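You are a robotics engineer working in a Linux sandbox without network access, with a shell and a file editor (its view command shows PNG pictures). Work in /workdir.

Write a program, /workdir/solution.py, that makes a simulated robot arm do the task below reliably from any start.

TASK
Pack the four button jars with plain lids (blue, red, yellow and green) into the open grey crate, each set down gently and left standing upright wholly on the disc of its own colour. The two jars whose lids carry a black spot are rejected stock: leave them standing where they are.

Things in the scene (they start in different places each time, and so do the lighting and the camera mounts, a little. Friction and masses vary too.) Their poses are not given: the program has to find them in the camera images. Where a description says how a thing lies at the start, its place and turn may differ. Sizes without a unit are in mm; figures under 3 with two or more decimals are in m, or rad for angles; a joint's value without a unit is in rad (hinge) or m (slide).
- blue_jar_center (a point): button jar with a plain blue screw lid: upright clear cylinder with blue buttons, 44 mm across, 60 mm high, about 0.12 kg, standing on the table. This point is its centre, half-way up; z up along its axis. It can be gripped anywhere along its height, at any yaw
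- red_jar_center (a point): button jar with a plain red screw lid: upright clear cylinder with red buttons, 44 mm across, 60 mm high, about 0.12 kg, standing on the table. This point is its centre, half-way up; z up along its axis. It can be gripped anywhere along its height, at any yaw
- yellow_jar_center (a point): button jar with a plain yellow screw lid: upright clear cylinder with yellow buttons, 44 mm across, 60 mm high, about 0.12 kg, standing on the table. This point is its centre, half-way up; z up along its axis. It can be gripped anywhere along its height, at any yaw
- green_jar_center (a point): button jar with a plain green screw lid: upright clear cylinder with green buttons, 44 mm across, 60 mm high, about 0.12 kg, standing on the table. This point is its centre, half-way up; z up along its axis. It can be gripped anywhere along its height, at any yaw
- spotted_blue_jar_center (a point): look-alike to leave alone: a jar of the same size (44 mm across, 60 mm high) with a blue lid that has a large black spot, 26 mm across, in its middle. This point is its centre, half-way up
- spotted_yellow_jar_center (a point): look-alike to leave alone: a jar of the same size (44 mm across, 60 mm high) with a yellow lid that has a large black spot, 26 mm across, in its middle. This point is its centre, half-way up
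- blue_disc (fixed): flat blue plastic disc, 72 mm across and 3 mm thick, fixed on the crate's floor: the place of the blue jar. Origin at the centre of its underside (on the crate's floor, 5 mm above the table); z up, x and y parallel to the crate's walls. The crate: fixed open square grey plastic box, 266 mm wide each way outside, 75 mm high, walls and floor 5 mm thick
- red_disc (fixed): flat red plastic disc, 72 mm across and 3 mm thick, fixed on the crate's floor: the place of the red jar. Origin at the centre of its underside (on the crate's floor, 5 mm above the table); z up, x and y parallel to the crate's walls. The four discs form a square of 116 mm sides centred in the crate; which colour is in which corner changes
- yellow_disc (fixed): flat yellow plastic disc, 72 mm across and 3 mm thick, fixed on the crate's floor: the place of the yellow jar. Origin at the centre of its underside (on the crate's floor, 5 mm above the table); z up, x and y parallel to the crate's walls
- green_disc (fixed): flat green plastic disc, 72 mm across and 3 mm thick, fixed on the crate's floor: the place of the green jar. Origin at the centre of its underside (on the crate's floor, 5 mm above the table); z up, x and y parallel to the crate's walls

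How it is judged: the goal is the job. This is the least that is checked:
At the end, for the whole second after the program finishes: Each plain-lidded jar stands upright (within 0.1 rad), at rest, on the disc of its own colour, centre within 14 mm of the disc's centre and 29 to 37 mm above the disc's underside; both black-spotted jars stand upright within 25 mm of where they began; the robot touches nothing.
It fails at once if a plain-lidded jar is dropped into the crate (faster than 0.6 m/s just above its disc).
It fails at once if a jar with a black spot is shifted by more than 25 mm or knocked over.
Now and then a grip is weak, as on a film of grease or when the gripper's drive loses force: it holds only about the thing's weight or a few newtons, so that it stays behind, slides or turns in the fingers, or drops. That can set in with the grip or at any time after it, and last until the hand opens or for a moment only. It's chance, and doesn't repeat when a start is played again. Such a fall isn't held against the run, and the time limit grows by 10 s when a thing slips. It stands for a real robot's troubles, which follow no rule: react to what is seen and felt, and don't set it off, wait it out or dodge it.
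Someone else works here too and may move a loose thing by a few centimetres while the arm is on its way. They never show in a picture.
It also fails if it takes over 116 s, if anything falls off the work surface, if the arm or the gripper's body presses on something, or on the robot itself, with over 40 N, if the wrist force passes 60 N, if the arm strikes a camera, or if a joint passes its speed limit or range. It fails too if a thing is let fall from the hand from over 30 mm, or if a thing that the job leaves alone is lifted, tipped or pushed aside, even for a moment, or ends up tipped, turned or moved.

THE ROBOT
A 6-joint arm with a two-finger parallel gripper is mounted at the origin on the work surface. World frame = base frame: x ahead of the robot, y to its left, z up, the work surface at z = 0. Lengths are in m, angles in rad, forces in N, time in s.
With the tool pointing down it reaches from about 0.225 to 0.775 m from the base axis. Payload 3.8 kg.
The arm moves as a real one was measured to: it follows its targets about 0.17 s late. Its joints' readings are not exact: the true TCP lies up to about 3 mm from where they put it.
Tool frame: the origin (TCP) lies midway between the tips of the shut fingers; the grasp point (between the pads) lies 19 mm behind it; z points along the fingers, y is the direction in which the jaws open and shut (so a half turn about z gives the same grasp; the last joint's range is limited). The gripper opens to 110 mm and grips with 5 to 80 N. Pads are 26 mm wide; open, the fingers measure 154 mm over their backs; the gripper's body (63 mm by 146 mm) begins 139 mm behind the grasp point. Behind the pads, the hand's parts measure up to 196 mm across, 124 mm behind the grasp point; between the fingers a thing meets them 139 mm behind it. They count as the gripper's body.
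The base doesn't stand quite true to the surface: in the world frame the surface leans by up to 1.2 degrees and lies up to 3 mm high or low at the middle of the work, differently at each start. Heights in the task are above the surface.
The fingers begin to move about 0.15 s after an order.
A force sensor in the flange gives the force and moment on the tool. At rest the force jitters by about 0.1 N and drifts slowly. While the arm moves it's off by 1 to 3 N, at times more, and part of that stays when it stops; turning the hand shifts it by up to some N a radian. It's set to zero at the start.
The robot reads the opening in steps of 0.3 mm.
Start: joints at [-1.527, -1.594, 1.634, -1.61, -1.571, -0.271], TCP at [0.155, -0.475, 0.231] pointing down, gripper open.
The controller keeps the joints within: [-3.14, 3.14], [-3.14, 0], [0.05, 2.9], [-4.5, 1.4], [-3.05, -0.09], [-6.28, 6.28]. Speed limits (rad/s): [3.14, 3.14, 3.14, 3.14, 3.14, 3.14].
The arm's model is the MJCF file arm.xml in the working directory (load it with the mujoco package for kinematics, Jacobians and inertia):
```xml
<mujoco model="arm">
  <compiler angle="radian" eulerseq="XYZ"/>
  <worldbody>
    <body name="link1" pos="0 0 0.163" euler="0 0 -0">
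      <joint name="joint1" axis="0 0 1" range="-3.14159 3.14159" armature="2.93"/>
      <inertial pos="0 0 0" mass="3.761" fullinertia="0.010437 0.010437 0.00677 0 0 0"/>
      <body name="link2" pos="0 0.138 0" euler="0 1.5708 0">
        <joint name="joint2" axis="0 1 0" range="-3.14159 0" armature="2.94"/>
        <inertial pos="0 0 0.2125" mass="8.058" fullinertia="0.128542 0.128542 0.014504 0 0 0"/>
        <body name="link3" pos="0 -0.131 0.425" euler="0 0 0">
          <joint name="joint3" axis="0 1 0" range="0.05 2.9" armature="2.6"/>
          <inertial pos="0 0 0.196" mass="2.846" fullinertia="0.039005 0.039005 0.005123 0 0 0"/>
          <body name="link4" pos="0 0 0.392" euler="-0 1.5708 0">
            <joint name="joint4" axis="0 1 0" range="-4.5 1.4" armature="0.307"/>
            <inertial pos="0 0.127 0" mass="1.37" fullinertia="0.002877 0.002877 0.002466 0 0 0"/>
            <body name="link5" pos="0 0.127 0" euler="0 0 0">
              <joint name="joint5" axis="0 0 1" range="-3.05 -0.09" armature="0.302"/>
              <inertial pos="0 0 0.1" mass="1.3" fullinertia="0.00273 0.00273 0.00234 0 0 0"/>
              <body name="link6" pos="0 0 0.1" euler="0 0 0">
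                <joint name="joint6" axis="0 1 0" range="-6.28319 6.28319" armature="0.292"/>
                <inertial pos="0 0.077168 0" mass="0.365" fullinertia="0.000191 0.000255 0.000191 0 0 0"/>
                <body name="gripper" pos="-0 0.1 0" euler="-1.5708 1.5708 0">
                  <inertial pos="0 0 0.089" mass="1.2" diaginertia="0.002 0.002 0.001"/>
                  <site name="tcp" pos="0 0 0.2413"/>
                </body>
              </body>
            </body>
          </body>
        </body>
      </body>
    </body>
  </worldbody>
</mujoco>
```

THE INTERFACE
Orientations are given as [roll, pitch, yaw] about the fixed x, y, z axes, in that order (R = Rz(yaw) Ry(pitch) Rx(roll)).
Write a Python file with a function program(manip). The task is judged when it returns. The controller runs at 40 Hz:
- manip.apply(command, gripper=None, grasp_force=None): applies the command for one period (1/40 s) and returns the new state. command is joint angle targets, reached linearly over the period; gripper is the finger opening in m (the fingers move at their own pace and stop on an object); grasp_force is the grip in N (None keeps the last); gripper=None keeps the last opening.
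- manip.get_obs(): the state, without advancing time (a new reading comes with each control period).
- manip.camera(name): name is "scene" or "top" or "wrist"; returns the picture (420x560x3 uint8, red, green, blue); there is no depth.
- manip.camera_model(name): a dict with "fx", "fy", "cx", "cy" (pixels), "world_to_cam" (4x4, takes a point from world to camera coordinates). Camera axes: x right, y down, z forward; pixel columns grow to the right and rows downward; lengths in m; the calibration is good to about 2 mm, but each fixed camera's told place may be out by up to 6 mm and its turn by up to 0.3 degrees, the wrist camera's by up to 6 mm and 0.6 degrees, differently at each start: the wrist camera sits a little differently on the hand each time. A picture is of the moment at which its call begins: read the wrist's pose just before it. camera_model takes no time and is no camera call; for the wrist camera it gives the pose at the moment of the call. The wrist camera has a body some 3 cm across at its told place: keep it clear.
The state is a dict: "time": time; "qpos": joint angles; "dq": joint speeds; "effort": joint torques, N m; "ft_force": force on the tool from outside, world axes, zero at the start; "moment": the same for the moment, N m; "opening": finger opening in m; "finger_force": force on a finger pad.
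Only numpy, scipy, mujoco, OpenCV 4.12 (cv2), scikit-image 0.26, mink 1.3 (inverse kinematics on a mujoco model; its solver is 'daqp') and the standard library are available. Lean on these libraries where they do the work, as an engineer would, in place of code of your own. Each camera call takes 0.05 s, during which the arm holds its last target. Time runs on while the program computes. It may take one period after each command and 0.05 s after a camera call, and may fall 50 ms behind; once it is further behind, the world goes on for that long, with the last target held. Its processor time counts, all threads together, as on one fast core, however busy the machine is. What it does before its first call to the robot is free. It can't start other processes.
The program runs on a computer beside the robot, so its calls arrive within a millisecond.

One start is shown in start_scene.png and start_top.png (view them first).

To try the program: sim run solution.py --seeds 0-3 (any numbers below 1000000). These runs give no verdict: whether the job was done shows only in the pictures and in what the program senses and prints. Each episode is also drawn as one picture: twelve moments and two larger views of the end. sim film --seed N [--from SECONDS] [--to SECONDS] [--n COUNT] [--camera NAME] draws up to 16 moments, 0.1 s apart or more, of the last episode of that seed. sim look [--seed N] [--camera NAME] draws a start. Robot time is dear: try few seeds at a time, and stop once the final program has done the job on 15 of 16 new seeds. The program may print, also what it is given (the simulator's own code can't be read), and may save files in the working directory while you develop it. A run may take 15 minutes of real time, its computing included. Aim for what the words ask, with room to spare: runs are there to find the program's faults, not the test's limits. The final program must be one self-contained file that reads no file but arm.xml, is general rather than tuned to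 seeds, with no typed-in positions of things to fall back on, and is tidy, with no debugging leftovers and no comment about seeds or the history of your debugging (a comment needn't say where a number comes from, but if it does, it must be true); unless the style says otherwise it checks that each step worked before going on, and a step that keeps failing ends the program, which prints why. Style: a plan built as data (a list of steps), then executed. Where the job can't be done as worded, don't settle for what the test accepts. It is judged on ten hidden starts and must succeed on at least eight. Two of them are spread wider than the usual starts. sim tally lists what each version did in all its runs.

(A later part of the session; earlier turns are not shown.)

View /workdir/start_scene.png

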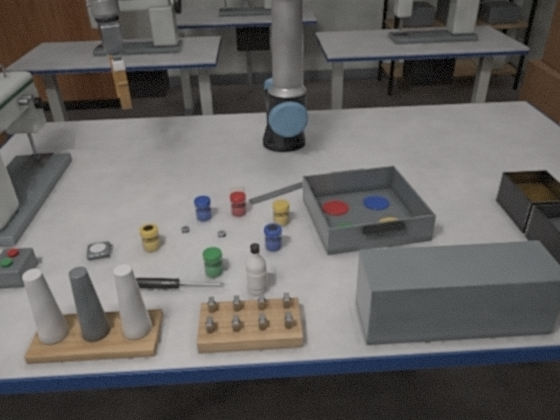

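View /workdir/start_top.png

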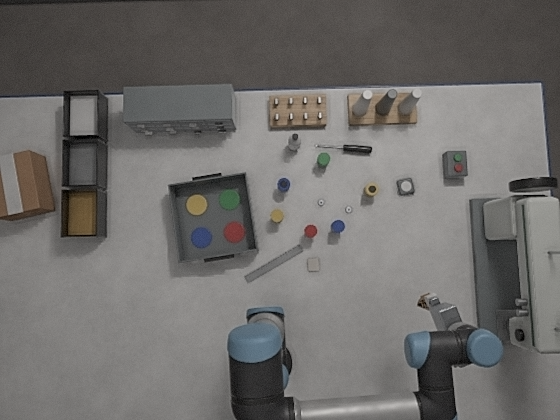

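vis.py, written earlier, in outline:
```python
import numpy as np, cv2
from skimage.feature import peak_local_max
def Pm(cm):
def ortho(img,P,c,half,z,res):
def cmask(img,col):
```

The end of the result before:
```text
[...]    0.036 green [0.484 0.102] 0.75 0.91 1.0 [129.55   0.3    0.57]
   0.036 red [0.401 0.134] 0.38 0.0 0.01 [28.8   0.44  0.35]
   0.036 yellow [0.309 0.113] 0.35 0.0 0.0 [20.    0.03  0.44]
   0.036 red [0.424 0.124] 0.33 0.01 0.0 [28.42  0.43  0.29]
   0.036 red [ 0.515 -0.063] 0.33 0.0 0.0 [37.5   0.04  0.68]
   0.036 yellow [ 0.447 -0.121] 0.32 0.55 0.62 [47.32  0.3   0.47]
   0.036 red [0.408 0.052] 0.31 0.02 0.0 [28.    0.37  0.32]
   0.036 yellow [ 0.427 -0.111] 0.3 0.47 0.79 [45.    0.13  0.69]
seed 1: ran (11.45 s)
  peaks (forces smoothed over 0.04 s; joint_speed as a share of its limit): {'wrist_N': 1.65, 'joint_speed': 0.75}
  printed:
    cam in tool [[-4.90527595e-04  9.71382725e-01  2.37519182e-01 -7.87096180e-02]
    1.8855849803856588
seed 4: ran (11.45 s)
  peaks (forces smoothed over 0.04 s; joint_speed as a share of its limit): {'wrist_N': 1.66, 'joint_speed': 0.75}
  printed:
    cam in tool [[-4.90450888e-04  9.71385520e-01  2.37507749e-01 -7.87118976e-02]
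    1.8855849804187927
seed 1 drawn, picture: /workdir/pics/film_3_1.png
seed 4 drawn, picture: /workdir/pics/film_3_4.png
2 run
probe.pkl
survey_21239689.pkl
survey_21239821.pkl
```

```bash
cd /workdir; cat > t2.py <<'E'
import pickle,glob,time,numpy as np,cv2
from vis import *
from scipy.optimize import least_squares
from scipy.spatial.transform import Rotation as Rot
cv2.setNumThreads(1)
rows=[]
for f in sorted(glob.glob('data/survey_*')):
    log=pickle.load(open(f,'rb'));V=[l for l in log if l[0]=='v']
    obs=[];marks=[]
    for i,l in enumerate(V):
        P=Pm(l[3])
        for z,r in((.06,.0218),(.008,.036)):
            for c in circles(l[4],P,(.52,-.08),.42,z,r,.001):
                if c[2]>.75:
                    k=[j for j,m in enumerate(marks) if np.linalg.norm(m[:2]-c[1])<.025 and m[2]==z]
                    if not k: marks.append(np.r_[c[1],z]);k=[len(marks)-1]
                    u=P@np.r_[c[1],z,1];obs.append((i,k[0],u[:2]/u[2]))
    marks=np.array(marks);print(len(obs),np.bincount([o[1] for o in obs]))
    def cams(x):
        D=np.eye(4);D[:3,:3]=Rot.from_rotvec(x[3:6]).as_matrix();D[:3,3]=x[:3]
        return [Pm({**l[3],'world_to_cam':D@l[3]['world_to_cam']}) for l in V]
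    def res(x):
        Ps=cams(x);xy=x[9:].reshape(-1,2);z=marks[:,2]+x[6]+(xy-[.5,0])@x[7:9];r=[]
        for i,k,u in obs:
            v=Ps[i]@np.r_[xy[k],z[k],1];r+=list((v[:2]/v[2]-u)/.5)
        return np.r_[r,x[:9]/[.003,.003,.003,.006,.006,.006,.002,.012,.012]]
    s=least_squares(res,np.r_[np.zeros(9),marks[:,:2].ravel()],loss='soft_l1');x=s.x
    print((x[:9]*1000).round(1),np.std(s.fun[:-9])*.5,(np.sqrt(np.diag(np.linalg.inv(s.jac.T@s.jac)))[:11]*1000).round(1))
    Ps=cams(x);t=time.process_time()
    res_=.002;n=400;c0=np.array([.52-.4,-.1-.4])
    feats=[];masks=[]
    for l,P in zip(V,Ps):
        g=np.log(cv2.cvtColor(l[4],cv2.COLOR_RGB2GRAY).astype(np.float32)+20)
        feats.append(cv2.GaussianBlur(g,(0,0),1)-cv2.GaussianBlur(g,(0,0),3))
        m=np.ones((420,560),np.float32)
        for sg in(-1,1):
            pts=np.array([[a,sg*b,zz,1] for a in(-.018,.018) for b,zz in((.05,.005),(.068,.005),(.05,-.14),(.105,-.09),(.11,-.14))])
            u=(Pm(l[3])@l[5]@pts.T);cv2.fillConvexPoly(m,cv2.convexHull((u[:2]/u[2]).T.astype(np.int32)),0)
        m[400:]=0;masks.append(m)
    zs=np.arange(-.005,.2,.005);S=[]
    for z in zs:
        A=np.array([[res_,0,c0[0]],[0,res_,c0[1]],[0,0,z],[0,0,1]]);A[2]+=x[7]*A[0]+x[8]*A[1]+(x[6]-.5*x[7])*A[3]
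        s1=0;s2=0;N=0
        for ft,m,P in zip(feats,masks,Ps):
            mm=cv2.warpPerspective(m,P@A,(n,n),flags=cv2.INTER_NEAREST|cv2.WARP_INVERSE_MAP)
            w=cv2.warpPerspective(ft,P@A,(n,n),flags=cv2.INTER_LINEAR|cv2.WARP_INVERSE_MAP)*mm
            w=w/np.sqrt(cv2.blur(w*w,(7,7))+.02**2)
            s1=s1+w;s2=s2+w*w;N=N+mm
        S.append(cv2.blur((s1*s1-s2)/np.maximum(N*(N-1),1)*(N>=3),(7,7)))
    S=np.array(S);b=S.argmax(0);sm=S.max(0);print('t',time.process_time()-t)
    hm=cv2.applyColorMap(np.clip(zs[b]/.15*255,0,255).astype(np.uint8),cv2.COLORMAP_TURBO)
    top=[l for l in log if l[1]=='top'][0]
    o=ortho(top[4],Pm(top[3]),(.52,-.1),.4,0.02,.002)[:n,:n,::-1]
    ims=[o]+[np.where((sm>th)[...,None],hm,255).astype(np.uint8) for th in(.35,.5)]
    rows.append(np.hstack([cv2.resize(i.transpose(1,0,2)[::-1,::-1],None,fx=1.4,fy=1.4) for i in ims]))
    rows.append(np.hstack([l[4][...,::-1] for l in V[:3]]));rows.append(np.hstack([l[4][...,::-1] for l in V[3:]]))
cv2.imwrite('m.png',np.vstack(rows[:4]))
E
python t2.py
```

View /workdir/m.png

```text
37 [3 3 5 5 6 2 4 3 4 2]
[-2.9  0.4  3.6 -4.8 -3.  10.9 -1.1 -8.6 -2.2] 0.2729428014937277 [1.3 1.2 2.2 2.3 2.6 1.3 2.2 5.2 3.  0.4 0.7]
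t 0.7809692999999998
27 [3 1 4 6 5 4 2 2]
[  0.9  -2.8   4.4  -3.4  -2.1   8.9  -1.7 -12.   -7.7] 0.2794942230283549 [1.6 1.7 2.7 3.3 3.4 1.6 2.7 7.2 4.8 0.5 0.7]
t 0.8055415690000007
```

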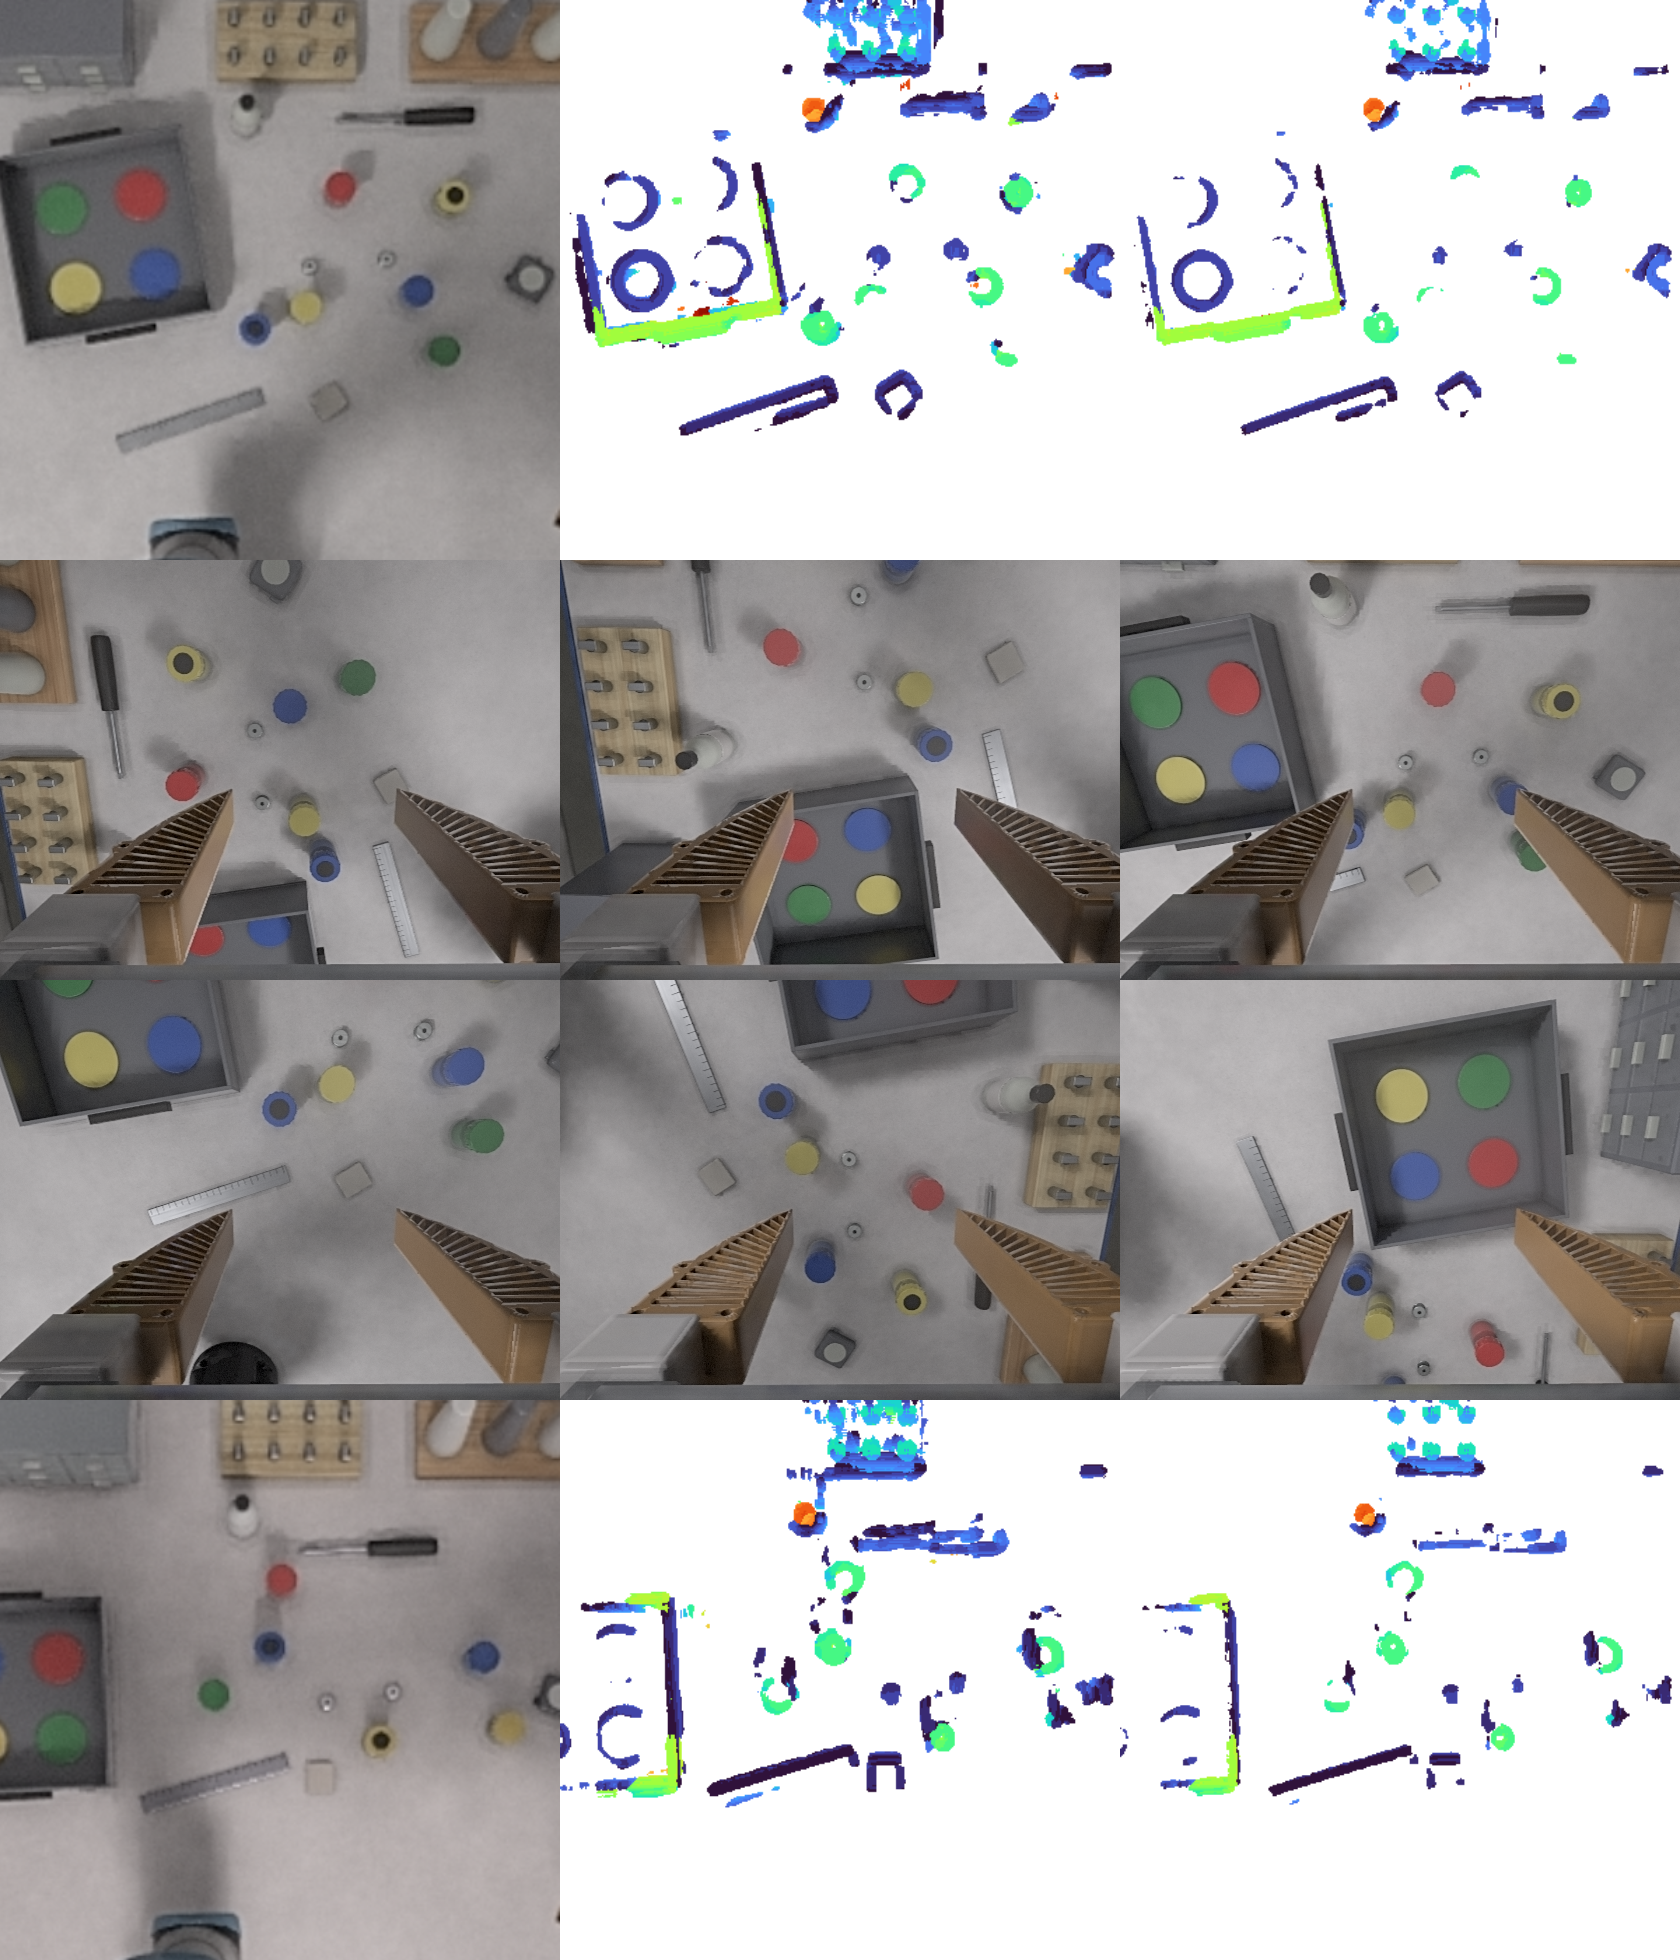

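```bash
cd /workdir; cat > solution.py <<'E'
"""Pack the four plain-lidded button jars onto their discs in the crate.

The top camera gives the rough layout. A survey with the wrist camera then
calibrates that camera's mount, fits the table plane and maps the clutter.
The job itself is a list of steps. Each step checks its own result; when one
fails, the hand is made safe, the jar is found again and the list is rebuilt.

A tool pose is (x, y, z, yaw, tilt): the fingers point down, turned by yaw
about the vertical and leaned by tilt about the jaw axis.
"""
from collections import Counter, namedtuple
from dataclasses import dataclass

import cv2
import mink
import mujoco
import numpy as np
from scipy.interpolate import CubicSpline
from scipy.optimize import least_squares
from scipy.spatial.transform import Rotation
from skimage.feature import peak_local_max
from skimage.morphology import remove_small_objects

# Things (m).
JAR_RADIUS, JAR_HEIGHT = 0.022, 0.060
DISC_RADIUS, DISC_TOP = 0.036, 0.008
CRATE_HALF, CRATE_WALL, CRATE_HEIGHT = 0.133, 0.005, 0.075
HUES = {"blue": (226, 20), "red": (0, 15), "yellow": (50, 12), "green": (130, 32)}  # centre, reach (deg)
COLOURS = tuple(HUES)
REJECTS = ("spotted blue", "spotted yellow")
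UP = np.array([0.0, 0.0, 1.0])

# Robot.
PERIOD = 1 / 40
REACH = (0.225, 0.775)
FULL_OPENING = 0.110
GRIP_FORCE = 20.0
JOINT_SPEED = 2.0
FREE_SPEED, CARRY_SPEED, NEAR_SPEED, TOUCH_SPEED = 0.6, 0.35, 0.12, 0.012
TOUCH_FORCE, BUMP_FORCE = 3.0, 8.0
YAWS = np.radians(np.arange(0, 360, 5))

# Job.
SURVEY_HEIGHT, LOOK_HEIGHT = 0.32, 0.16
PASS_MARGIN = 0.030      # room kept over whatever the hand passes
AMPLE_ROOM = 0.018       # more clearance than this is no better
PLACE_TOLERANCE = 0.009
SLIDE_LIMIT = 0.008      # a jar that has slid further in the fingers is gripped anew
MAX_FAILURES = 5


class StepFailed(Exception):
    """A step did not have the result it should."""


# ---------------------------------------------------------------- the arm

def make_pose(position, yaw, tilt=0.0):
    return np.array([*position, yaw, tilt])


def tool_rotation(yaw, tilt=0.0):
    return Rotation.from_euler("ZXY", [yaw, np.pi, tilt]).as_matrix()


def raised(pose, dz):
    return pose + [0, 0, dz, 0, 0]


def at_height(pose, z):
    return raised(pose, z - pose[2])


def hand_boxes(opening):
    """Boxes (centres, half sizes) in the tool frame that enclose the hand."""
    gap = opening / 2
    spans = [((-0.032, -0.075, -0.245), (0.032, 0.075, -0.158)),   # body
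             ((-0.105, -0.002, -0.245), (-0.030, 0.050, -0.195)),  # camera
             ((-0.060, -0.060, -0.420), (0.060, 0.060, -0.245))]   # wrist
    for width, thickness, back, front in ((0.013, 0.022, -0.045, 0.0),
                                          (0.014, 0.034, -0.085, -0.045),
                                          (0.020, 0.043, -0.158, -0.085)):
        spans.append(((-width, gap, back), (width, gap + thickness, front)))
        spans.append(((-width, -gap - thickness, back), (width, -gap, front)))
    low, high = np.array(spans).transpose(1, 0, 2)
    return (low + high) / 2, (high - low) / 2


def clearance(pose, opening, points):
    """Least distance from the hand to the points; negative if one is inside it."""
    local = (points - pose[:3]) @ tool_rotation(*pose[3:])
    centres, halves = hand_boxes(opening)
    outside = np.abs(local[:, None] - centres) - halves
    distance = np.linalg.norm(np.maximum(outside, 0), axis=2) + np.minimum(outside.max(axis=2), 0)
    return distance.min(initial=np.inf)


class Arm:
    """Straight-line tool motion and the gripper."""

    def __init__(self, manip):
        self.manip = manip
        model = mujoco.MjModel.from_xml_path("arm.xml")
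        self.joint_range = model.jnt_range + [0.1, -0.1]
        self.config = mink.Configuration(model)
        self.task = mink.FrameTask("tcp", "site", 1.0, 1.0, lm_damping=1e-3)
        self.state = manip.get_obs()
        self.target = np.array(self.state["qpos"])
        tool = self.tool_frame()
        self.pose = make_pose(tool[:3, 3], np.arctan2(tool[1, 0], tool[0, 0]) % (2 * np.pi))
        self.home = self.pose.copy()
        self.width = FULL_OPENING

    def tool_frame(self):
        self.config.update(np.array(self.state["qpos"]))
        return self.config.get_transform_frame_to_world("tcp", "site").as_matrix()

    def joint_path(self, goal, knots=12):
        """Joint angles along the line to goal, or None if it leaves the arm's range."""
        path = [self.target]
        self.config.update(self.target)
        for pose in np.linspace(self.pose, goal, knots + 1)[1:]:
            rotation = mink.SO3.from_matrix(tool_rotation(*pose[3:]))
            self.task.set_target(mink.SE3.from_rotation_and_translation(rotation, pose[:3]))
            for _ in range(8):
                velocity = mink.solve_ik(self.config, [self.task], 1.0, "daqp", 1e-9, limits=[])
                self.config.integrate_inplace(velocity, 1.0)
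                if np.linalg.norm(self.task.compute_error(self.config)) < 2e-5:
                    break
            else:
                return None
            q = self.config.q.copy()
            if np.any(q < self.joint_range[:, 0]) or np.any(q > self.joint_range[:, 1]):
                return None
            path.append(q)
        return np.array(path)

    def tick(self):
        self.state = self.manip.apply(self.target, self.width, GRIP_FORCE)

    def wait(self, seconds):
        for _ in range(round(seconds / PERIOD)):
            self.tick()

    def settle(self):
        for _ in range(30):
            if np.abs(self.state["qpos"] - self.target).max() < 0.0015:
                return
            self.tick()

    def move(self, goal, speed=FREE_SPEED, stop=None, steady=False):
        """Go to goal, smoothly or at a steady speed. Returns False if stop() cut the move short."""
        path = self.joint_path(goal)
        if path is None:
            raise StepFailed(f"pose {np.round(goal, 3)} is out of reach")
        start, length = self.pose, np.linalg.norm(goal[:3] - self.pose[:3])
        turn = np.abs(np.diff(path, axis=0)).max() * (len(path) - 1)
        if turn < 1e-4:
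            return True
        spline = CubicSpline(np.linspace(0, 1, len(path)), path)
        duration = length / speed if steady else max(
            1.875 * length / speed, 1.875 * turn / JOINT_SPEED, np.sqrt(3 * length), np.sqrt(0.7 * turn))
        s = np.linspace(0, 1, int(duration / PERIOD) + 3)[1:]
        if not steady:
            s = s ** 3 * (10 - 15 * s + 6 * s ** 2)
        for fraction in s:
            self.target, self.pose = spline(fraction), start + fraction * (goal - start)
            self.tick()
            if stop and stop():
                return False
        self.settle()
        return True

    def back_off(self):
        """Take back the part of a descent that the lagging arm has not yet made."""
        self.pose = at_height(self.pose, self.tool_frame()[2, 3])
        self.target = np.array(self.state["qpos"])
        self.wait(0.3)

    def lower(self, goal, speed, force, steady=False):
        """Descend to goal. Returns False if something pushed back with that force on the way."""
        readings = []
        for _ in range(3):
            self.tick()
            readings.append(self.state["ft_force"][2])
        rest = np.mean(readings)

        def pushed():
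            readings.append(self.state["ft_force"][2])
            return min(readings[-2:]) - rest > force or readings[-1] - rest > 2 * force

        if self.move(goal, speed, pushed, steady) and not pushed():
            return True
        self.back_off()
        return False

    def set_fingers(self, width, speed=0.08):
        """Move the fingers slowly, so as not to flick a jar, and wait until they stop."""
        start = self.state["opening"]
        for self.width in np.linspace(start, width, int(abs(width - start) / speed / PERIOD) + 2):
            self.tick()
        self.wait(0.35)

    def holds_jar(self):
        return self.width < JAR_RADIUS * 2 and self.state["opening"] > JAR_RADIUS * 1.5


# ---------------------------------------------------------------- pictures

Circle = namedtuple("Circle", "name pixel score")


class View:
    """A white-balanced picture with the camera model of its moment."""

    def __init__(self, arm, camera, mount=np.zeros(6)):
        arm.state = arm.manip.get_obs()
        model = arm.manip.camera_model(camera)
        image = arm.manip.camera(camera).astype(np.float32) / 255
        self.tool, self.opening = arm.tool_frame(), arm.state["opening"]
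        self.intrinsics = np.array([[model["fx"], 0, model["cx"]], [0, model["fy"], model["cy"]], [0, 0, 1]])
        self.told_pose = np.array(model["world_to_cam"])
        self.set_mount(mount)
        sample = image[::8, ::8].reshape(-1, 3)
        grey = sample[np.ptp(sample, axis=1) < 0.2 * sample.max(axis=1)]
        cast = np.median(grey / grey.mean(axis=1, keepdims=True), axis=0)
        self.image = np.minimum(image / cast, 1).astype(np.float32)

    def set_mount(self, mount):
        """Correct the told camera pose by a shift and a rotation vector."""
        correction = np.eye(4)
        correction[:3, :3] = Rotation.from_rotvec(mount[3:]).as_matrix()
        correction[:3, 3] = mount[:3]
        self.projection = self.intrinsics @ (correction @ self.told_pose)[:3]
        self.eye = -np.linalg.solve(self.projection[:, :3], self.projection[:, 3])

    def project(self, points):
        image_points = points @ self.projection[:, :3].T + self.projection[:, 3]
        return image_points[..., :2] / image_points[..., 2:]

    def ray(self, pixel):
        return np.linalg.solve(self.projection[:, :3], [*pixel, 1.0])

    def point_at(self, pixel, z):
        ray = self.ray(pixel)
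        return self.eye + ray * (z - self.eye[2]) / ray[2]

    def flatten(self, layer, corner, cell, shape):
        """Resample a layer of the picture onto a level grid whose first cell is at corner."""
        grid = np.array([[cell, 0, corner[0]], [0, cell, corner[1]], [0, 0, corner[2]], [0, 0, 1]])
        return cv2.warpPerspective(layer, self.projection @ grid, shape,
                                   flags=cv2.INTER_LINEAR | cv2.WARP_INVERSE_MAP)

    def unobstructed(self):
        """Mask of the wrist picture's pixels that the hand does not hide."""
        mask = np.ones(self.image.shape[:2], np.float32)
        gap = self.opening / 2
        profile = ((gap - 0.005, 0.005), (gap + 0.013, 0.005), (gap + 0.05, -0.09),
                   (gap + 0.055, -0.14), (gap - 0.005, -0.14))
        for side in (-1, 1):
            corners = np.array([(x, side * y, z) for x in (-0.018, 0.018) for y, z in profile])
            pixels = self.project(corners @ self.tool[:3, :3].T + self.tool[:3, 3])
            cv2.fillConvexPoly(mask, cv2.convexHull(pixels.astype(np.int32)), 0)
        mask[-20:] = 0
        return mask


def colour_strength(image, colour):
    """Saturation of the pixels that have the colour's hue, zero elsewhere."""
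    hue, saturation, value = cv2.split(cv2.cvtColor(image, cv2.COLOR_RGB2HSV))
    centre, reach = HUES[colour]
    return saturation * ((np.abs((hue - centre + 180) % 360 - 180) < reach) & (value > 0.08))


def find_circles(view, centre, half, radius, cell=0.001, least=0.68):
    """Coloured level circles of that radius, at centre's height and within half of it; best first.

    The score is the share of the rim along which an edge runs, whatever its contrast. A spot
    shows as a middle without the rim's colour, which holds even when glare makes it pale.
    """
    size = int(2 * (half + radius) / cell) + 10
    corner = centre - np.array([1, 1, 0]) * size * cell / 2
    flat = view.flatten(view.image, corner, cell, (size, size))
    lab = cv2.GaussianBlur(cv2.cvtColor(flat, cv2.COLOR_RGB2Lab), (0, 0), 0.9)
    gx, gy = cv2.Sobel(lab, -1, 1, 0, scale=1 / 8), cv2.Sobel(lab, -1, 0, 1, scale=1 / 8)
    xx, yy, xy = (np.einsum("ijk,ijk->ij", a, b) for a, b in ((gx, gx), (gy, gy), (gx, gy)))
    energy = xx + yy + 1.0
    k = int(radius / cell) + 4
    dy, dx = np.mgrid[-k:k + 1, -k:k + 1]
    distance, angle = np.hypot(dx, dy) * cell, np.arctan2(dy, dx)
    ring = np.exp(-0.5 * ((distance - radius) / cell) ** 2)
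    ring /= ring.sum()
    score = (cv2.filter2D((xx - yy) / energy, -1, ring * np.cos(2 * angle))
             + cv2.filter2D(2 * xy / energy, -1, ring * np.sin(2 * angle)))
    rim, middle = (distance > 0.68 * radius) & (distance < 0.86 * radius), distance < 0.35 * radius

    circles = []
    for row, col in peak_local_max(score, int(radius / cell), least, exclude_border=k):
        window = np.s_[row - k:row + k + 1, col - k:col + k + 1]
        strengths = {c: colour_strength(flat[window], c) for c in COLOURS}
        colour = max(COLOURS, key=lambda c: strengths[c][rim].mean())
        if np.mean(strengths[colour][rim] > 0.08) < 0.75:
            continue
        rim_lab, middle_lab = (np.median(lab[window][part], axis=0) for part in (rim, middle))
        spotted = (np.hypot(*middle_lab[1:]) < 0.55 * np.hypot(*rim_lab[1:])
                   or middle_lab[0] < 0.72 * rim_lab[0])
        peak = np.maximum(score[row - 2:row + 3, col - 2:col + 3] - 0.8 * score[row, col], 0)
        shift = [np.average(d[k - 2:k + 3, k - 2:k + 3], weights=peak) for d in (dx, dy)]
        point = corner + cell * np.array([col + shift[0], row + shift[1], 0])
        circles.append(Circle("spotted " * int(spotted) + colour, view.project(point), score[row, col]))
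    return circles


def find_landmarks(view, centre, half, cell):
    """The best sighting of each lid and disc: {name: (pixel, height above the table)}."""
    found = {}
    for suffix, radius, height in (("", JAR_RADIUS, JAR_HEIGHT), (" disc", DISC_RADIUS, DISC_TOP)):
        for circle in find_circles(view, np.array([*centre, height]), half, radius, cell):
            found.setdefault(circle.name + suffix, (circle.pixel, height))
    return found


def calibrate(views, sightings, middle):
    """Bundle adjustment of the wrist mount, the table plane and the landmarks' places.

    Returns the mount correction, the plane (z = plane . (x, y, 1)) and {name: xy}.
    """
    first = {}
    for view, seen in zip(views, sightings):
        first.update({name: view.point_at(*sighting)[:2] for name, sighting in seen.items()})
    spread = np.array([0.003] * 3 + [0.006] * 3 + [0.012, 0.012, 0.002])

    def unpack(x):
        plane = np.array([x[6], x[7], x[8] - x[6:8] @ middle])
        return x[:6], plane, dict(zip(first, x[9:].reshape(-1, 2)))

    def residuals(x):
        mount, plane, places = unpack(x)
        errors = [x[:9] / spread]
        for view, seen in zip(views, sightings):
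            view.set_mount(mount)
            for name, (pixel, height) in seen.items():
                point = np.array([*places[name], plane @ [*places[name], 1] + height])
                errors.append((view.project(point) - pixel) / 0.5)
        return np.concatenate(errors)

    x = np.concatenate([np.zeros(9), *first.values()])
    for loss in ("soft_l1", "cauchy"):
        x = least_squares(residuals, x, loss=loss, f_scale=2.0, x_scale=0.003, max_nfev=15).x
    if np.median(np.abs(residuals(x))) > 2:
        raise StepFailed("the wrist pictures do not agree with one another")
    return unpack(x)


def map_heights(views, low, high, base):
    """Plane-sweep stereo: points (x, y, z) at which the pictures' edges coincide."""
    cell, window = 0.0025, (5, 5)
    shape = tuple(((high - low) / cell).astype(int))
    layers = []
    for view in views:
        grey = np.log(cv2.cvtColor(view.image, cv2.COLOR_RGB2GRAY) + 0.08)
        detail = cv2.GaussianBlur(grey, (0, 0), 1) - cv2.GaussianBlur(grey, (0, 0), 3)
        mask = view.unobstructed()
        layers.append((detail * mask, mask))
    levels = base + np.arange(-0.01, 0.18, 0.005)
    agreement = []
    for z in levels:
        total = squares = count = 0
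        for view, pair in zip(views, layers):
            detail, mask = (view.flatten(layer, (*low, z), cell, shape) for layer in pair)
            detail /= np.sqrt(cv2.blur(detail ** 2, window) + 0.02 ** 2)
            total, squares, count = total + detail, squares + detail ** 2, count + mask
        pairs = np.maximum(count * (count - 1), 6)
        agreement.append(cv2.blur((total ** 2 - squares) / pairs, window))
    agreement = np.array(agreement)
    height = levels[agreement.argmax(axis=0)]
    sure = agreement.max(axis=0) > 0.4
    tall = height > base + 0.04
    rows, cols = np.nonzero((sure & ~tall) | remove_small_objects(sure & tall, max_size=10))
    return np.column_stack([low[0] + cols * cell, low[1] + rows * cell, height[rows, cols]])


# ---------------------------------------------------------------- what is where

@dataclass
class Jar:
    centre: np.ndarray
    axis: np.ndarray  # unit vector towards the lid

    @property
    def upright(self):
        return self.axis[2] > 0.9

    def surface(self, along=np.linspace(-JAR_HEIGHT / 2, JAR_HEIGHT / 2, 7)):
        """Rings of points round the jar at these distances along its axis."""
        side = np.cross(self.axis, [1, 0, 0] if self.upright else UP)
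        side /= np.linalg.norm(side)
        angles = np.linspace(0, 2 * np.pi, 24, endpoint=False)[:, None]
        ring = JAR_RADIUS * (np.cos(angles) * side + np.sin(angles) * np.cross(self.axis, side))
        return np.concatenate([self.centre + ring + d * self.axis for d in along])


class World:
    """The table, the crate, the jars and the clutter."""

    def __init__(self, plane, discs):
        self.plane, self.discs = plane, discs
        self.jars = {}
        self.clutter = np.empty((0, 3))
        corners = np.array(list(discs.values()))
        self.crate = corners.mean(axis=0)
        spokes = (corners - self.crate) @ [1, 1j]
        self.crate_yaw = np.angle(-np.sum(spokes ** 4)) / 4
        self.crate_axes = tool_rotation(self.crate_yaw)[:2, :2]
        edge = CRATE_HALF - CRATE_WALL / 2
        side = edge * (1 + 1j * np.linspace(-1, 1, 50))
        outline = np.concatenate([side * 1j ** k for k in range(4)])
        xy = np.column_stack([outline.real, outline.imag]) @ self.crate_axes.T + self.crate
        self.walls = self.columns(np.column_stack([xy, self.table(xy) + CRATE_HEIGHT]))

    def table(self, xy):
        return xy[..., :2] @ self.plane[:2] + self.plane[2]

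    def in_crate(self, xy, margin=0.0):
        return np.abs((xy[..., :2] - self.crate) @ self.crate_axes).max(axis=-1) < CRATE_HALF + margin

    def floor(self, xy):
        """Height of what a jar at xy rests on."""
        if not self.in_crate(xy):
            return self.table(xy)
        on_disc = min(np.linalg.norm(xy[:2] - disc) for disc in self.discs.values()) < DISC_RADIUS
        return self.table(xy) + (DISC_TOP if on_disc else CRATE_WALL)

    def standing_at(self, xy):
        return Jar(np.array([*xy[:2], self.floor(xy) + JAR_HEIGHT / 2]), UP)

    def columns(self, tops):
        """The points, and points below them down to the table."""
        points = np.concatenate([tops - d * UP for d in np.arange(0, 0.2, 0.012)])
        return points[points[:, 2] > self.table(points) + 0.004]

    def set_clutter(self, points, jar_places):
        """Keep those stereo points that belong neither to a jar nor to the crate."""
        to_jar = np.linalg.norm(points[:, None, :2] - np.array(jar_places), axis=2).min(axis=1)
        points = points[(to_jar > JAR_RADIUS + 0.012) & ~self.in_crate(points, 0.01)]
        # A tall thing, such as a bottle, may be wider than the top by which it was seen.
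        tall = points[points[:, 2] > self.table(points) + CRATE_HEIGHT]
        widened = [tall + [0.012 * np.cos(a), 0.012 * np.sin(a), 0] for a in np.arange(8) * np.pi / 4]
        points = self.columns(np.concatenate([points, *widened]))
        self.clutter = np.unique(np.round(points / [0.004, 0.004, 0.006]), axis=0) * [0.004, 0.004, 0.006]

    def obstacles(self, without=None):
        jars = [jar.surface() for name, jar in self.jars.items() if name != without]
        return np.concatenate([self.walls, self.clutter, *jars])

    def obstacles_near(self, xy, reach, without=None):
        points = self.obstacles(without)
        return points[np.linalg.norm(points[:, :2] - xy[:2], axis=1) < reach]

    def highest_between(self, a, b, without=None):
        """Top of the highest thing that the hand passes on the way from a to b."""
        points = self.obstacles(without)
        line, offsets = b[:2] - a[:2], points[:, :2] - a[:2]
        along = np.clip(offsets @ line / max(line @ line, 1e-9), 0, 1)
        passed = np.linalg.norm(offsets - along[:, None] * line, axis=1) < 0.075
        return points[passed, 2].max(initial=self.table(a) + CRATE_HEIGHT)

    def observe(self, view, around, half=0.14):
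        """Update the standing jars near a place from a wrist picture; returns the names seen."""
        seen = []
        lid_level = np.array([*around[:2], self.floor(around) + JAR_HEIGHT])
        for circle in find_circles(view, lid_level, half, JAR_RADIUS):
            if circle.name in COLOURS + REJECTS and circle.name not in seen:
                rough = view.point_at(circle.pixel, lid_level[2])
                self.jars[circle.name] = self.standing_at(
                    view.point_at(circle.pixel, self.floor(rough) + JAR_HEIGHT))
                seen.append(circle.name)
        return seen

    def misplacement(self, colour):
        return np.linalg.norm(self.jars[colour].centre[:2] - self.discs[colour])

    def packed(self, colour):
        return self.jars[colour].upright and self.misplacement(colour) < PLACE_TOLERANCE


# ---------------------------------------------------------------- the steps

Grasp = namedtuple("Grasp", "pose opening room")
Step = namedtuple("Step", "action colour", defaults=[None])


class Packer:
    """The actions that a plan is made of. Each raises StepFailed unless it has worked."""

    def __init__(self, manip):
        self.arm = Arm(manip)
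        self.mount = np.zeros(6)
        self.camera_in_tool = (np.linalg.inv(self.arm.tool_frame())
                               @ np.linalg.inv(manip.camera_model("wrist")["world_to_cam"]))[:3, 3]
        self.world = None
        self.grasp = None    # how the jar in work is taken, or set down
        self.held = None     # the jar in the hand, in the tool frame
        self.slide = 0.0     # how far it has slid out of the fingers; None if unknown

    def report(self, text):
        print(f"{self.arm.state['time']:6.1f} s  {text}")

    def wrist_view(self):
        return View(self.arm, "wrist", self.mount)

    def camera_over(self, xy, z, yaw):
        """The tool pose, within reach, that brings the wrist camera over xy."""
        tcp = xy[:2] - (tool_rotation(yaw) @ self.camera_in_tool)[:2]
        distance = np.linalg.norm(tcp)
        farthest = REACH[1] - 0.02 - 0.55 * max(z - LOOK_HEIGHT, 0)
        return make_pose([*tcp * np.clip(distance, REACH[0] + 0.06, farthest) / distance, z], yaw)

    def travel(self, goal):
        """Take the empty hand to goal over everything that is in the way."""
        arm = self.arm
        safe = self.world.highest_between(arm.pose, goal) + PASS_MARGIN
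        if arm.pose[2] < safe - 0.005:
            arm.move(at_height(arm.pose, safe))
        arm.move(at_height(goal, max(goal[2], safe)))
        arm.move(goal)

    def look_at(self, xy, yaw, height=LOOK_HEIGHT, offset=0.035):
        """A wrist picture of xy, which lies offset from the camera towards the fingers."""
        spot = xy[:2] - offset * tool_rotation(yaw)[:2, 0]
        pose = self.camera_over(spot, self.world.table(xy) + height, yaw)
        self.travel(at_height(pose, max(pose[2], self.world.highest_between(pose, pose) + PASS_MARGIN)))
        return self.wrist_view()

    # -- finding out

    def survey(self):
        """Find the jars, the discs and the clutter, and calibrate the wrist camera."""
        self.arm.move(self.arm.home)
        top = View(self.arm, "top")
        middle = np.array([np.mean(REACH), 0.0])
        rough = {name: top.point_at(*sighting)[:2]
                 for name, sighting in find_landmarks(top, middle, 0.6, 0.002).items()}
        discs = [xy for name, xy in rough.items() if name.endswith("disc")]
        jars = [xy for name, xy in rough.items() if not name.endswith("disc")]
        if len(discs) < 2 or len(jars) < 3:
            raise StepFailed(f"the top camera shows only {sorted(rough)}")
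        (x0, y0), (x1, y1), crate = np.min(jars, axis=0), np.max(jars, axis=0), np.mean(discs, axis=0)
        xm, ym = (x0 + x1) / 2, (y0 + y1) / 2
        stations = [(xm, y0, 90), (xm + 0.06, ym, 90), (xm, y1, 90), (x1 + 0.03, y1, 180), (x1, ym - 0.05, 180),
                    (x0 + 0.04, ym, 180), (xm + 0.05, y1 - 0.02, 270), (*crate, 270)]
        views, sightings = [], []
        for x, y, yaw in stations:
            self.arm.move(self.camera_over(np.array([x, y]), SURVEY_HEIGHT, np.radians(yaw)))
            views.append(View(self.arm, "wrist"))
            sightings.append(find_landmarks(views[-1], (x, y), 0.34, 0.0015))
        self.mount, plane, places = calibrate(views, sightings, np.mean(jars + discs, axis=0))
        missing = [n for n in (*COLOURS, *REJECTS, *(c + " disc" for c in COLOURS)) if n not in places]
        if missing:
            raise StepFailed(f"not seen: {', '.join(missing)}")

        world = World(plane, {c: places[c + " disc"] for c in COLOURS})
        for view, seen in zip(views, sightings):
            for name in seen.keys() & {*COLOURS, *REJECTS}:
                lid = view.point_at(seen[name][0], world.table(places[name]) + JAR_HEIGHT)
                world.jars[name] = world.standing_at(lid)
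                jars.append(lid[:2])
        low, high = np.min(jars + discs, axis=0) - 0.16, np.max(jars + discs, axis=0) + 0.16
        world.set_clutter(map_heights(views, low, high, world.table((low + high) / 2)), jars[-sum(
            len(seen.keys() & {*COLOURS, *REJECTS}) for seen in sightings):])
        self.world = world

    def find(self, colour):
        """Find a jar whose whereabouts are in doubt."""
        world = self.world
        self.arm.width = FULL_OPENING
        place = world.jars[colour].centre
        if colour not in world.observe(self.look_at(place, self.arm.pose[3], 0.22), place):
            raise StepFailed("the jar is not to be seen")

    def held_lid(self, colour):
        """Direction, in the tool frame, in which the held jar's lid is seen, and the eye's place."""
        view = self.wrist_view()
        rotation, origin = view.tool[:3, :3], view.tool[:3, 3]
        lid = rotation @ (self.held.centre + self.held.axis * JAR_HEIGHT / 2) + origin
        circles = [circle for drop in (-0.008, 0.0, 0.008, 0.016, 0.024, 0.032)
                   for circle in find_circles(view, lid - drop * UP, 0.012, JAR_RADIUS, least=0.5)
                   if circle.name == colour]
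        if not circles:
            return None
        best = max(circles, key=lambda circle: circle.score)
        return view.ray(best.pixel) @ rotation, (view.eye - origin) @ rotation

    def measure_slide(self, colour):
        """See how far the jar has slid out of the fingers since it was gripped."""
        sight = self.held_lid(colour)
        self.slide = None
        if sight:
            ray, eye = sight
            lid = self.held.centre + self.held.axis * JAR_HEIGHT / 2
            self.slide = (eye + ray * (lid[0] - eye[0]) / ray[0])[2] - lid[2]

    # -- choosing poses

    def best_grasp(self, options, points):
        """Of the options (pose, opening, penalty), the reachable one with the most room to spare."""
        rated = []
        for pose, opening, penalty in options:
            room = clearance(pose, opening, points)
            turn = abs(pose[3] - self.arm.pose[3]) + 0.5 * abs(pose[3] - np.pi)
            if room > 0:
                rated.append((min(room, AMPLE_ROOM) - penalty - 0.001 * turn, Grasp(pose, opening, room)))
        for _, grasp in sorted(rated, key=lambda item: -item[0]):
            if all(self.arm.joint_path(raised(grasp.pose, dz), 6) is not None for dz in (0, 0.13)):
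                return grasp
        return None

    def choose_grasp(self, colour):
        jar = self.world.jars[colour]
        options = [(make_pose(jar.centre - depth * UP, yaw), opening, penalty)
                   for depth, opening, penalty in ((0.012, 0.066, 0.0), (0.012, 0.056, 0.006), (-0.003, 0.056, 0.009))
                   for yaw in YAWS]
        return self.best_grasp(options, self.world.obstacles_near(jar.centre, 0.11, colour))

    def choose_place(self, colour):
        goal = self.world.standing_at(self.world.discs[colour]).centre
        options = [(make_pose(goal - tool_rotation(yaw) @ self.held.centre, yaw), 0.062, 0.0) for yaw in YAWS]
        return self.best_grasp(options, self.world.obstacles_near(goal, 0.11, colour))

    # -- handling a jar

    def approach(self, colour):
        """Look at the jar afresh, pick a grasp and bring the fingertips to just above the lid."""
        arm, world = self.arm, self.world
        place = world.jars[colour].centre
        planned = self.choose_grasp(colour)
        if colour not in world.observe(self.look_at(place, (planned.pose if planned else arm.pose)[3]), place):
            raise StepFailed("the jar is not where it was")
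        self.grasp = self.choose_grasp(colour)
        if self.grasp is None:
            raise StepFailed("no room for the fingers")
        place = world.jars[colour].centre
        arm.width = self.grasp.opening
        self.travel(at_height(self.grasp.pose, place[2] + JAR_HEIGHT / 2 + 0.018))

    def enclose(self, colour):
        """Check that nothing has moved, then lower the fingers round the jar."""
        arm, world = self.arm, self.world
        before = world.jars[colour].centre
        if colour not in world.observe(self.wrist_view(), before, 0.1):
            raise StepFailed("the jar is not under the hand")
        shift = world.jars[colour].centre - before
        if np.linalg.norm(shift) > 0.006:
            raise StepFailed("the jar has been moved")
        pose = self.grasp.pose + [*shift, 0, 0]
        if clearance(pose, self.grasp.opening, world.obstacles_near(pose, 0.11, colour)) < min(self.grasp.room / 2, 0.005):
            raise StepFailed("something is in the fingers' way")
        self.report(f"{colour}: gripping with {self.grasp.room * 1000:.0f} mm of room")
        arm.move(at_height(pose, arm.pose[2]), NEAR_SPEED)
        if not arm.lower(pose, NEAR_SPEED, BUMP_FORCE):
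            raise StepFailed("the fingers met something")

    def grip(self, colour):
        """Shut the fingers, feel the jar and note where it sits in them."""
        arm, jar = self.arm, self.world.jars[colour]
        arm.set_fingers(JAR_RADIUS)
        if abs(arm.state["opening"] - 2 * JAR_RADIUS) > 0.005:
            raise StepFailed(f"the fingers shut to {arm.state['opening'] * 1000:.0f} mm")
        if arm.state["finger_force"] < GRIP_FORCE / 2:
            raise StepFailed("the grip is weak")
        rotation = tool_rotation(*arm.pose[3:])
        centre = (jar.centre - arm.pose[:3]) @ rotation * [1, 0, 1]
        self.held, self.slide = Jar(centre, jar.axis @ rotation), 0.0
        sight = self.held_lid(colour)
        if sight:
            ray, eye = sight
            centre[0] = (eye + ray * (centre[2] - JAR_HEIGHT / 2 - eye[2]) / ray[2])[0]

    def haul(self, colour, goal, speed):
        """Move with the jar in the hand, stopping as soon as it is gone."""
        arm = self.arm
        arm.move(goal, speed, stop=lambda: not arm.holds_jar())
        if not arm.holds_jar():
            self.world.jars[colour] = self.world.standing_at(arm.tool_frame()[:3, 3])
            raise StepFailed("the jar slipped out of the fingers")

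    def lift(self, colour):
        """Raise the jar above everything on the way to its disc, and see that it came along."""
        arm, world = self.arm, self.world
        hang = self.held.centre[2] + JAR_HEIGHT / 2
        top = world.highest_between(arm.pose, world.discs[colour], colour)
        self.haul(colour, at_height(arm.pose, top + PASS_MARGIN + hang), CARRY_SPEED)
        self.measure_slide(colour)
        if self.slide is not None and self.slide > SLIDE_LIMIT:
            raise StepFailed(f"the jar slid {self.slide * 1000:.0f} mm in the fingers")

    def carry(self, colour):
        """Bring the jar over its disc."""
        place = self.choose_place(colour)
        if place is None:
            raise StepFailed("no room at the disc")
        self.grasp = place
        self.haul(colour, at_height(place.pose, self.arm.pose[2]), CARRY_SPEED)

    def set_down(self, colour):
        """Lower the jar until it is felt to stand, then let go."""
        arm, rest = self.arm, self.grasp.pose
        for gap in (0.035, 0.007):
            self.measure_slide(colour)
            near = raised(rest, gap + (0.025 if self.slide is None else max(self.slide, 0)))
            if near[2] < arm.pose[2] and not arm.lower(near, CARRY_SPEED if gap > 0.02 else NEAR_SPEED, BUMP_FORCE):
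                break
        else:
            arm.lower(raised(rest, -0.007), TOUCH_SPEED, TOUCH_FORCE, steady=True)
        self.world.jars[colour] = self.world.standing_at(rest[:3] + tool_rotation(*rest[3:]) @ self.held.centre)
        if not arm.holds_jar():
            raise StepFailed("the jar slipped out of the fingers")
        self.report(f"{colour}: down {(arm.pose[2] - rest[2]) * 1000:+.1f} mm from the expected height, slide {self.slide}")
        self.let_go()

    def let_go(self):
        arm = self.arm
        self.held = None
        arm.set_fingers(self.grasp.opening)
        arm.move(at_height(arm.pose, self.world.table(arm.pose) + LOOK_HEIGHT - 0.03), CARRY_SPEED)
        arm.width = FULL_OPENING

    def confirm(self, colour):
        """See that the jar stands in the middle of its disc."""
        world = self.world
        if colour not in world.observe(self.wrist_view(), world.discs[colour]):
            self.find(colour)
        if not world.packed(colour):
            raise StepFailed("the jar does not stand in the middle of its disc")
        self.report(f"{colour}: standing {world.misplacement(colour) * 1000:.1f} mm from the disc's centre")

    def inspect(self):
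        """See that all four jars still stand on their discs."""
        world = self.world
        seen = world.observe(self.look_at(world.crate, self.arm.pose[3], 0.26, 0.0), world.crate)
        for colour in COLOURS:
            if colour not in seen:
                self.find(colour)
        astray = [colour for colour in COLOURS if not world.packed(colour)]
        if astray:
            raise StepFailed(f"not on the disc: {', '.join(astray)}")

    def make_safe(self, colour):
        """After a failure: put down what is still held, and get the hand clear."""
        arm = self.arm
        arm.settle()
        if self.held is not None and arm.holds_jar():
            self.set_down(colour)
        elif arm.pose[2] < self.world.table(arm.pose) + LOOK_HEIGHT - 0.03:
            self.let_go()
        self.held = None


# ---------------------------------------------------------------- the plan

JAR_ACTIONS = ("approach", "enclose", "grip", "lift", "carry", "set_down", "confirm")


def packing_plan(packer):
    """Steps for the jars still to pack: any astray in the crate first, then the least hemmed in."""
    world = packer.world

    def ease(colour):
        grasp = packer.choose_grasp(colour)
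        return grasp is not None, world.in_crate(world.jars[colour].centre), grasp.room if grasp else 0

    todo = sorted((colour for colour in COLOURS if not world.packed(colour)), key=ease, reverse=True)
    return [Step(action, colour) for colour in todo for action in JAR_ACTIONS] + [Step("inspect")]


def recovery_plan(failed):
    """Steps that bring the work back to a known state; the packing is then planned anew."""
    if failed.colour:
        return [Step("make_safe", failed.colour), Step("find", failed.colour)]
    return [failed] if failed.action == "survey" else []


def program(manip):
    cv2.setNumThreads(1)
    packer = Packer(manip)
    failures = Counter()
    plan = [Step("survey")]
    while True:
        plan = plan or packing_plan(packer)
        step = plan.pop(0)
        label = " ".join(filter(None, step))
        try:
            getattr(packer, step.action)(*filter(None, [step.colour]))
        except StepFailed as reason:
            failures[step] += 1
            packer.report(f"{label} failed: {reason}")
            if failures[step] >= MAX_FAILURES:
                packer.report(f"giving up: {label} failed {MAX_FAILURES} times")
                return
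            plan = recovery_plan(step)
        else:
            if step.action == "inspect":
                packer.report("done: all four jars stand on their discs")
                return
E
cat > wrap.py <<'E'

_program=program
def program(manip):
    import pickle,time,os,traceback
    class M:
        pics=[];tr=[]
        def __getattr__(s,k): return getattr(manip,k)
        def apply(s,*a):
            o=manip.apply(*a);s.tr.append((a[0].copy(),a[1],o));return o
        def camera(s,n):
            o=manip.get_obs();cm=manip.camera_model(n);im=manip.camera(n);s.pics.append((n,o,cm,im));return im
    m=M();P=[];oi=Packer.__init__
    def init(s,x): oi(s,x);P.append(s)
    Packer.__init__=init
    try: _program(m)
    except Exception: print(traceback.format_exc())
    p=P[0];w=p.world
    Packer.__init__=oi
    n=len([f for f in os.listdir('data') if f.startswith('run')]);f='data/run%03d_%04d.pkl'%(n,int(m.pics[0][3][100:110].sum())%10000)
    print(f,(p.mount*1000).round(1),w and w.plane.round(4))
    pickle.dump(dict(pics=m.pics,tr=m.tr,mount=p.mount,plane=w and w.plane,discs=w and w.discs,clutter=w and w.clutter),open(f,'wb'))
E
cat solution.py wrap.py > dev.py; time sim run dev.py --seeds 0
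```

```text
seed 0: ran (76.62 s, 1.99 s of it while the program computed)
  peaks (forces smoothed over 0.04 s; joint_speed as a share of its limit): {'wrist_N': 12.31, 'joint_speed': 0.59}
  printed:
      15.5 s  yellow: gripping with 20 mm of room
      25.3 s  yellow: down -3.4 mm from the expected height, slide -0.00019952625161457488
      26.8 s  yellow: standing 1.8 mm from the disc's centre
      30.2 s  red: gripping with 20 mm of room
      39.0 s  red: down -2.5 mm from the expected height, slide -0.0007622937542338358
      40.5 s  red: standing 1.0 mm from the disc's centre
      43.7 s  blue: gripping with 15 mm of room
      46.0 s  grip blue failed: the grip is weak
      50.9 s  blue: gripping with 15 mm of room
      59.3 s  blue: down -2.0 mm from the expected height, slide -0.0007143697631315921
      60.8 s  blue: standing 1.1 mm from the disc's centre
      64.5 s  green: gripping with 14 mm of room
      72.5 s  green: down -1.6 mm from the expected height, slide 0.0006442302736218083
      74.1 s  green: standing 1.4 mm from the disc's centre
      75.2 s  done: all four jars stand on their discs
    data/run000_2818.pkl [ 3.   1.9  1.8 -4.  -7.7 10.8] [-0.0029  0.0174  0.0017]
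seed 0 drawn, picture: /workdir/pics/film_4_0.png
1 run

real	1m16.165s
user	0m0.032s
sys	0m0.018s
```

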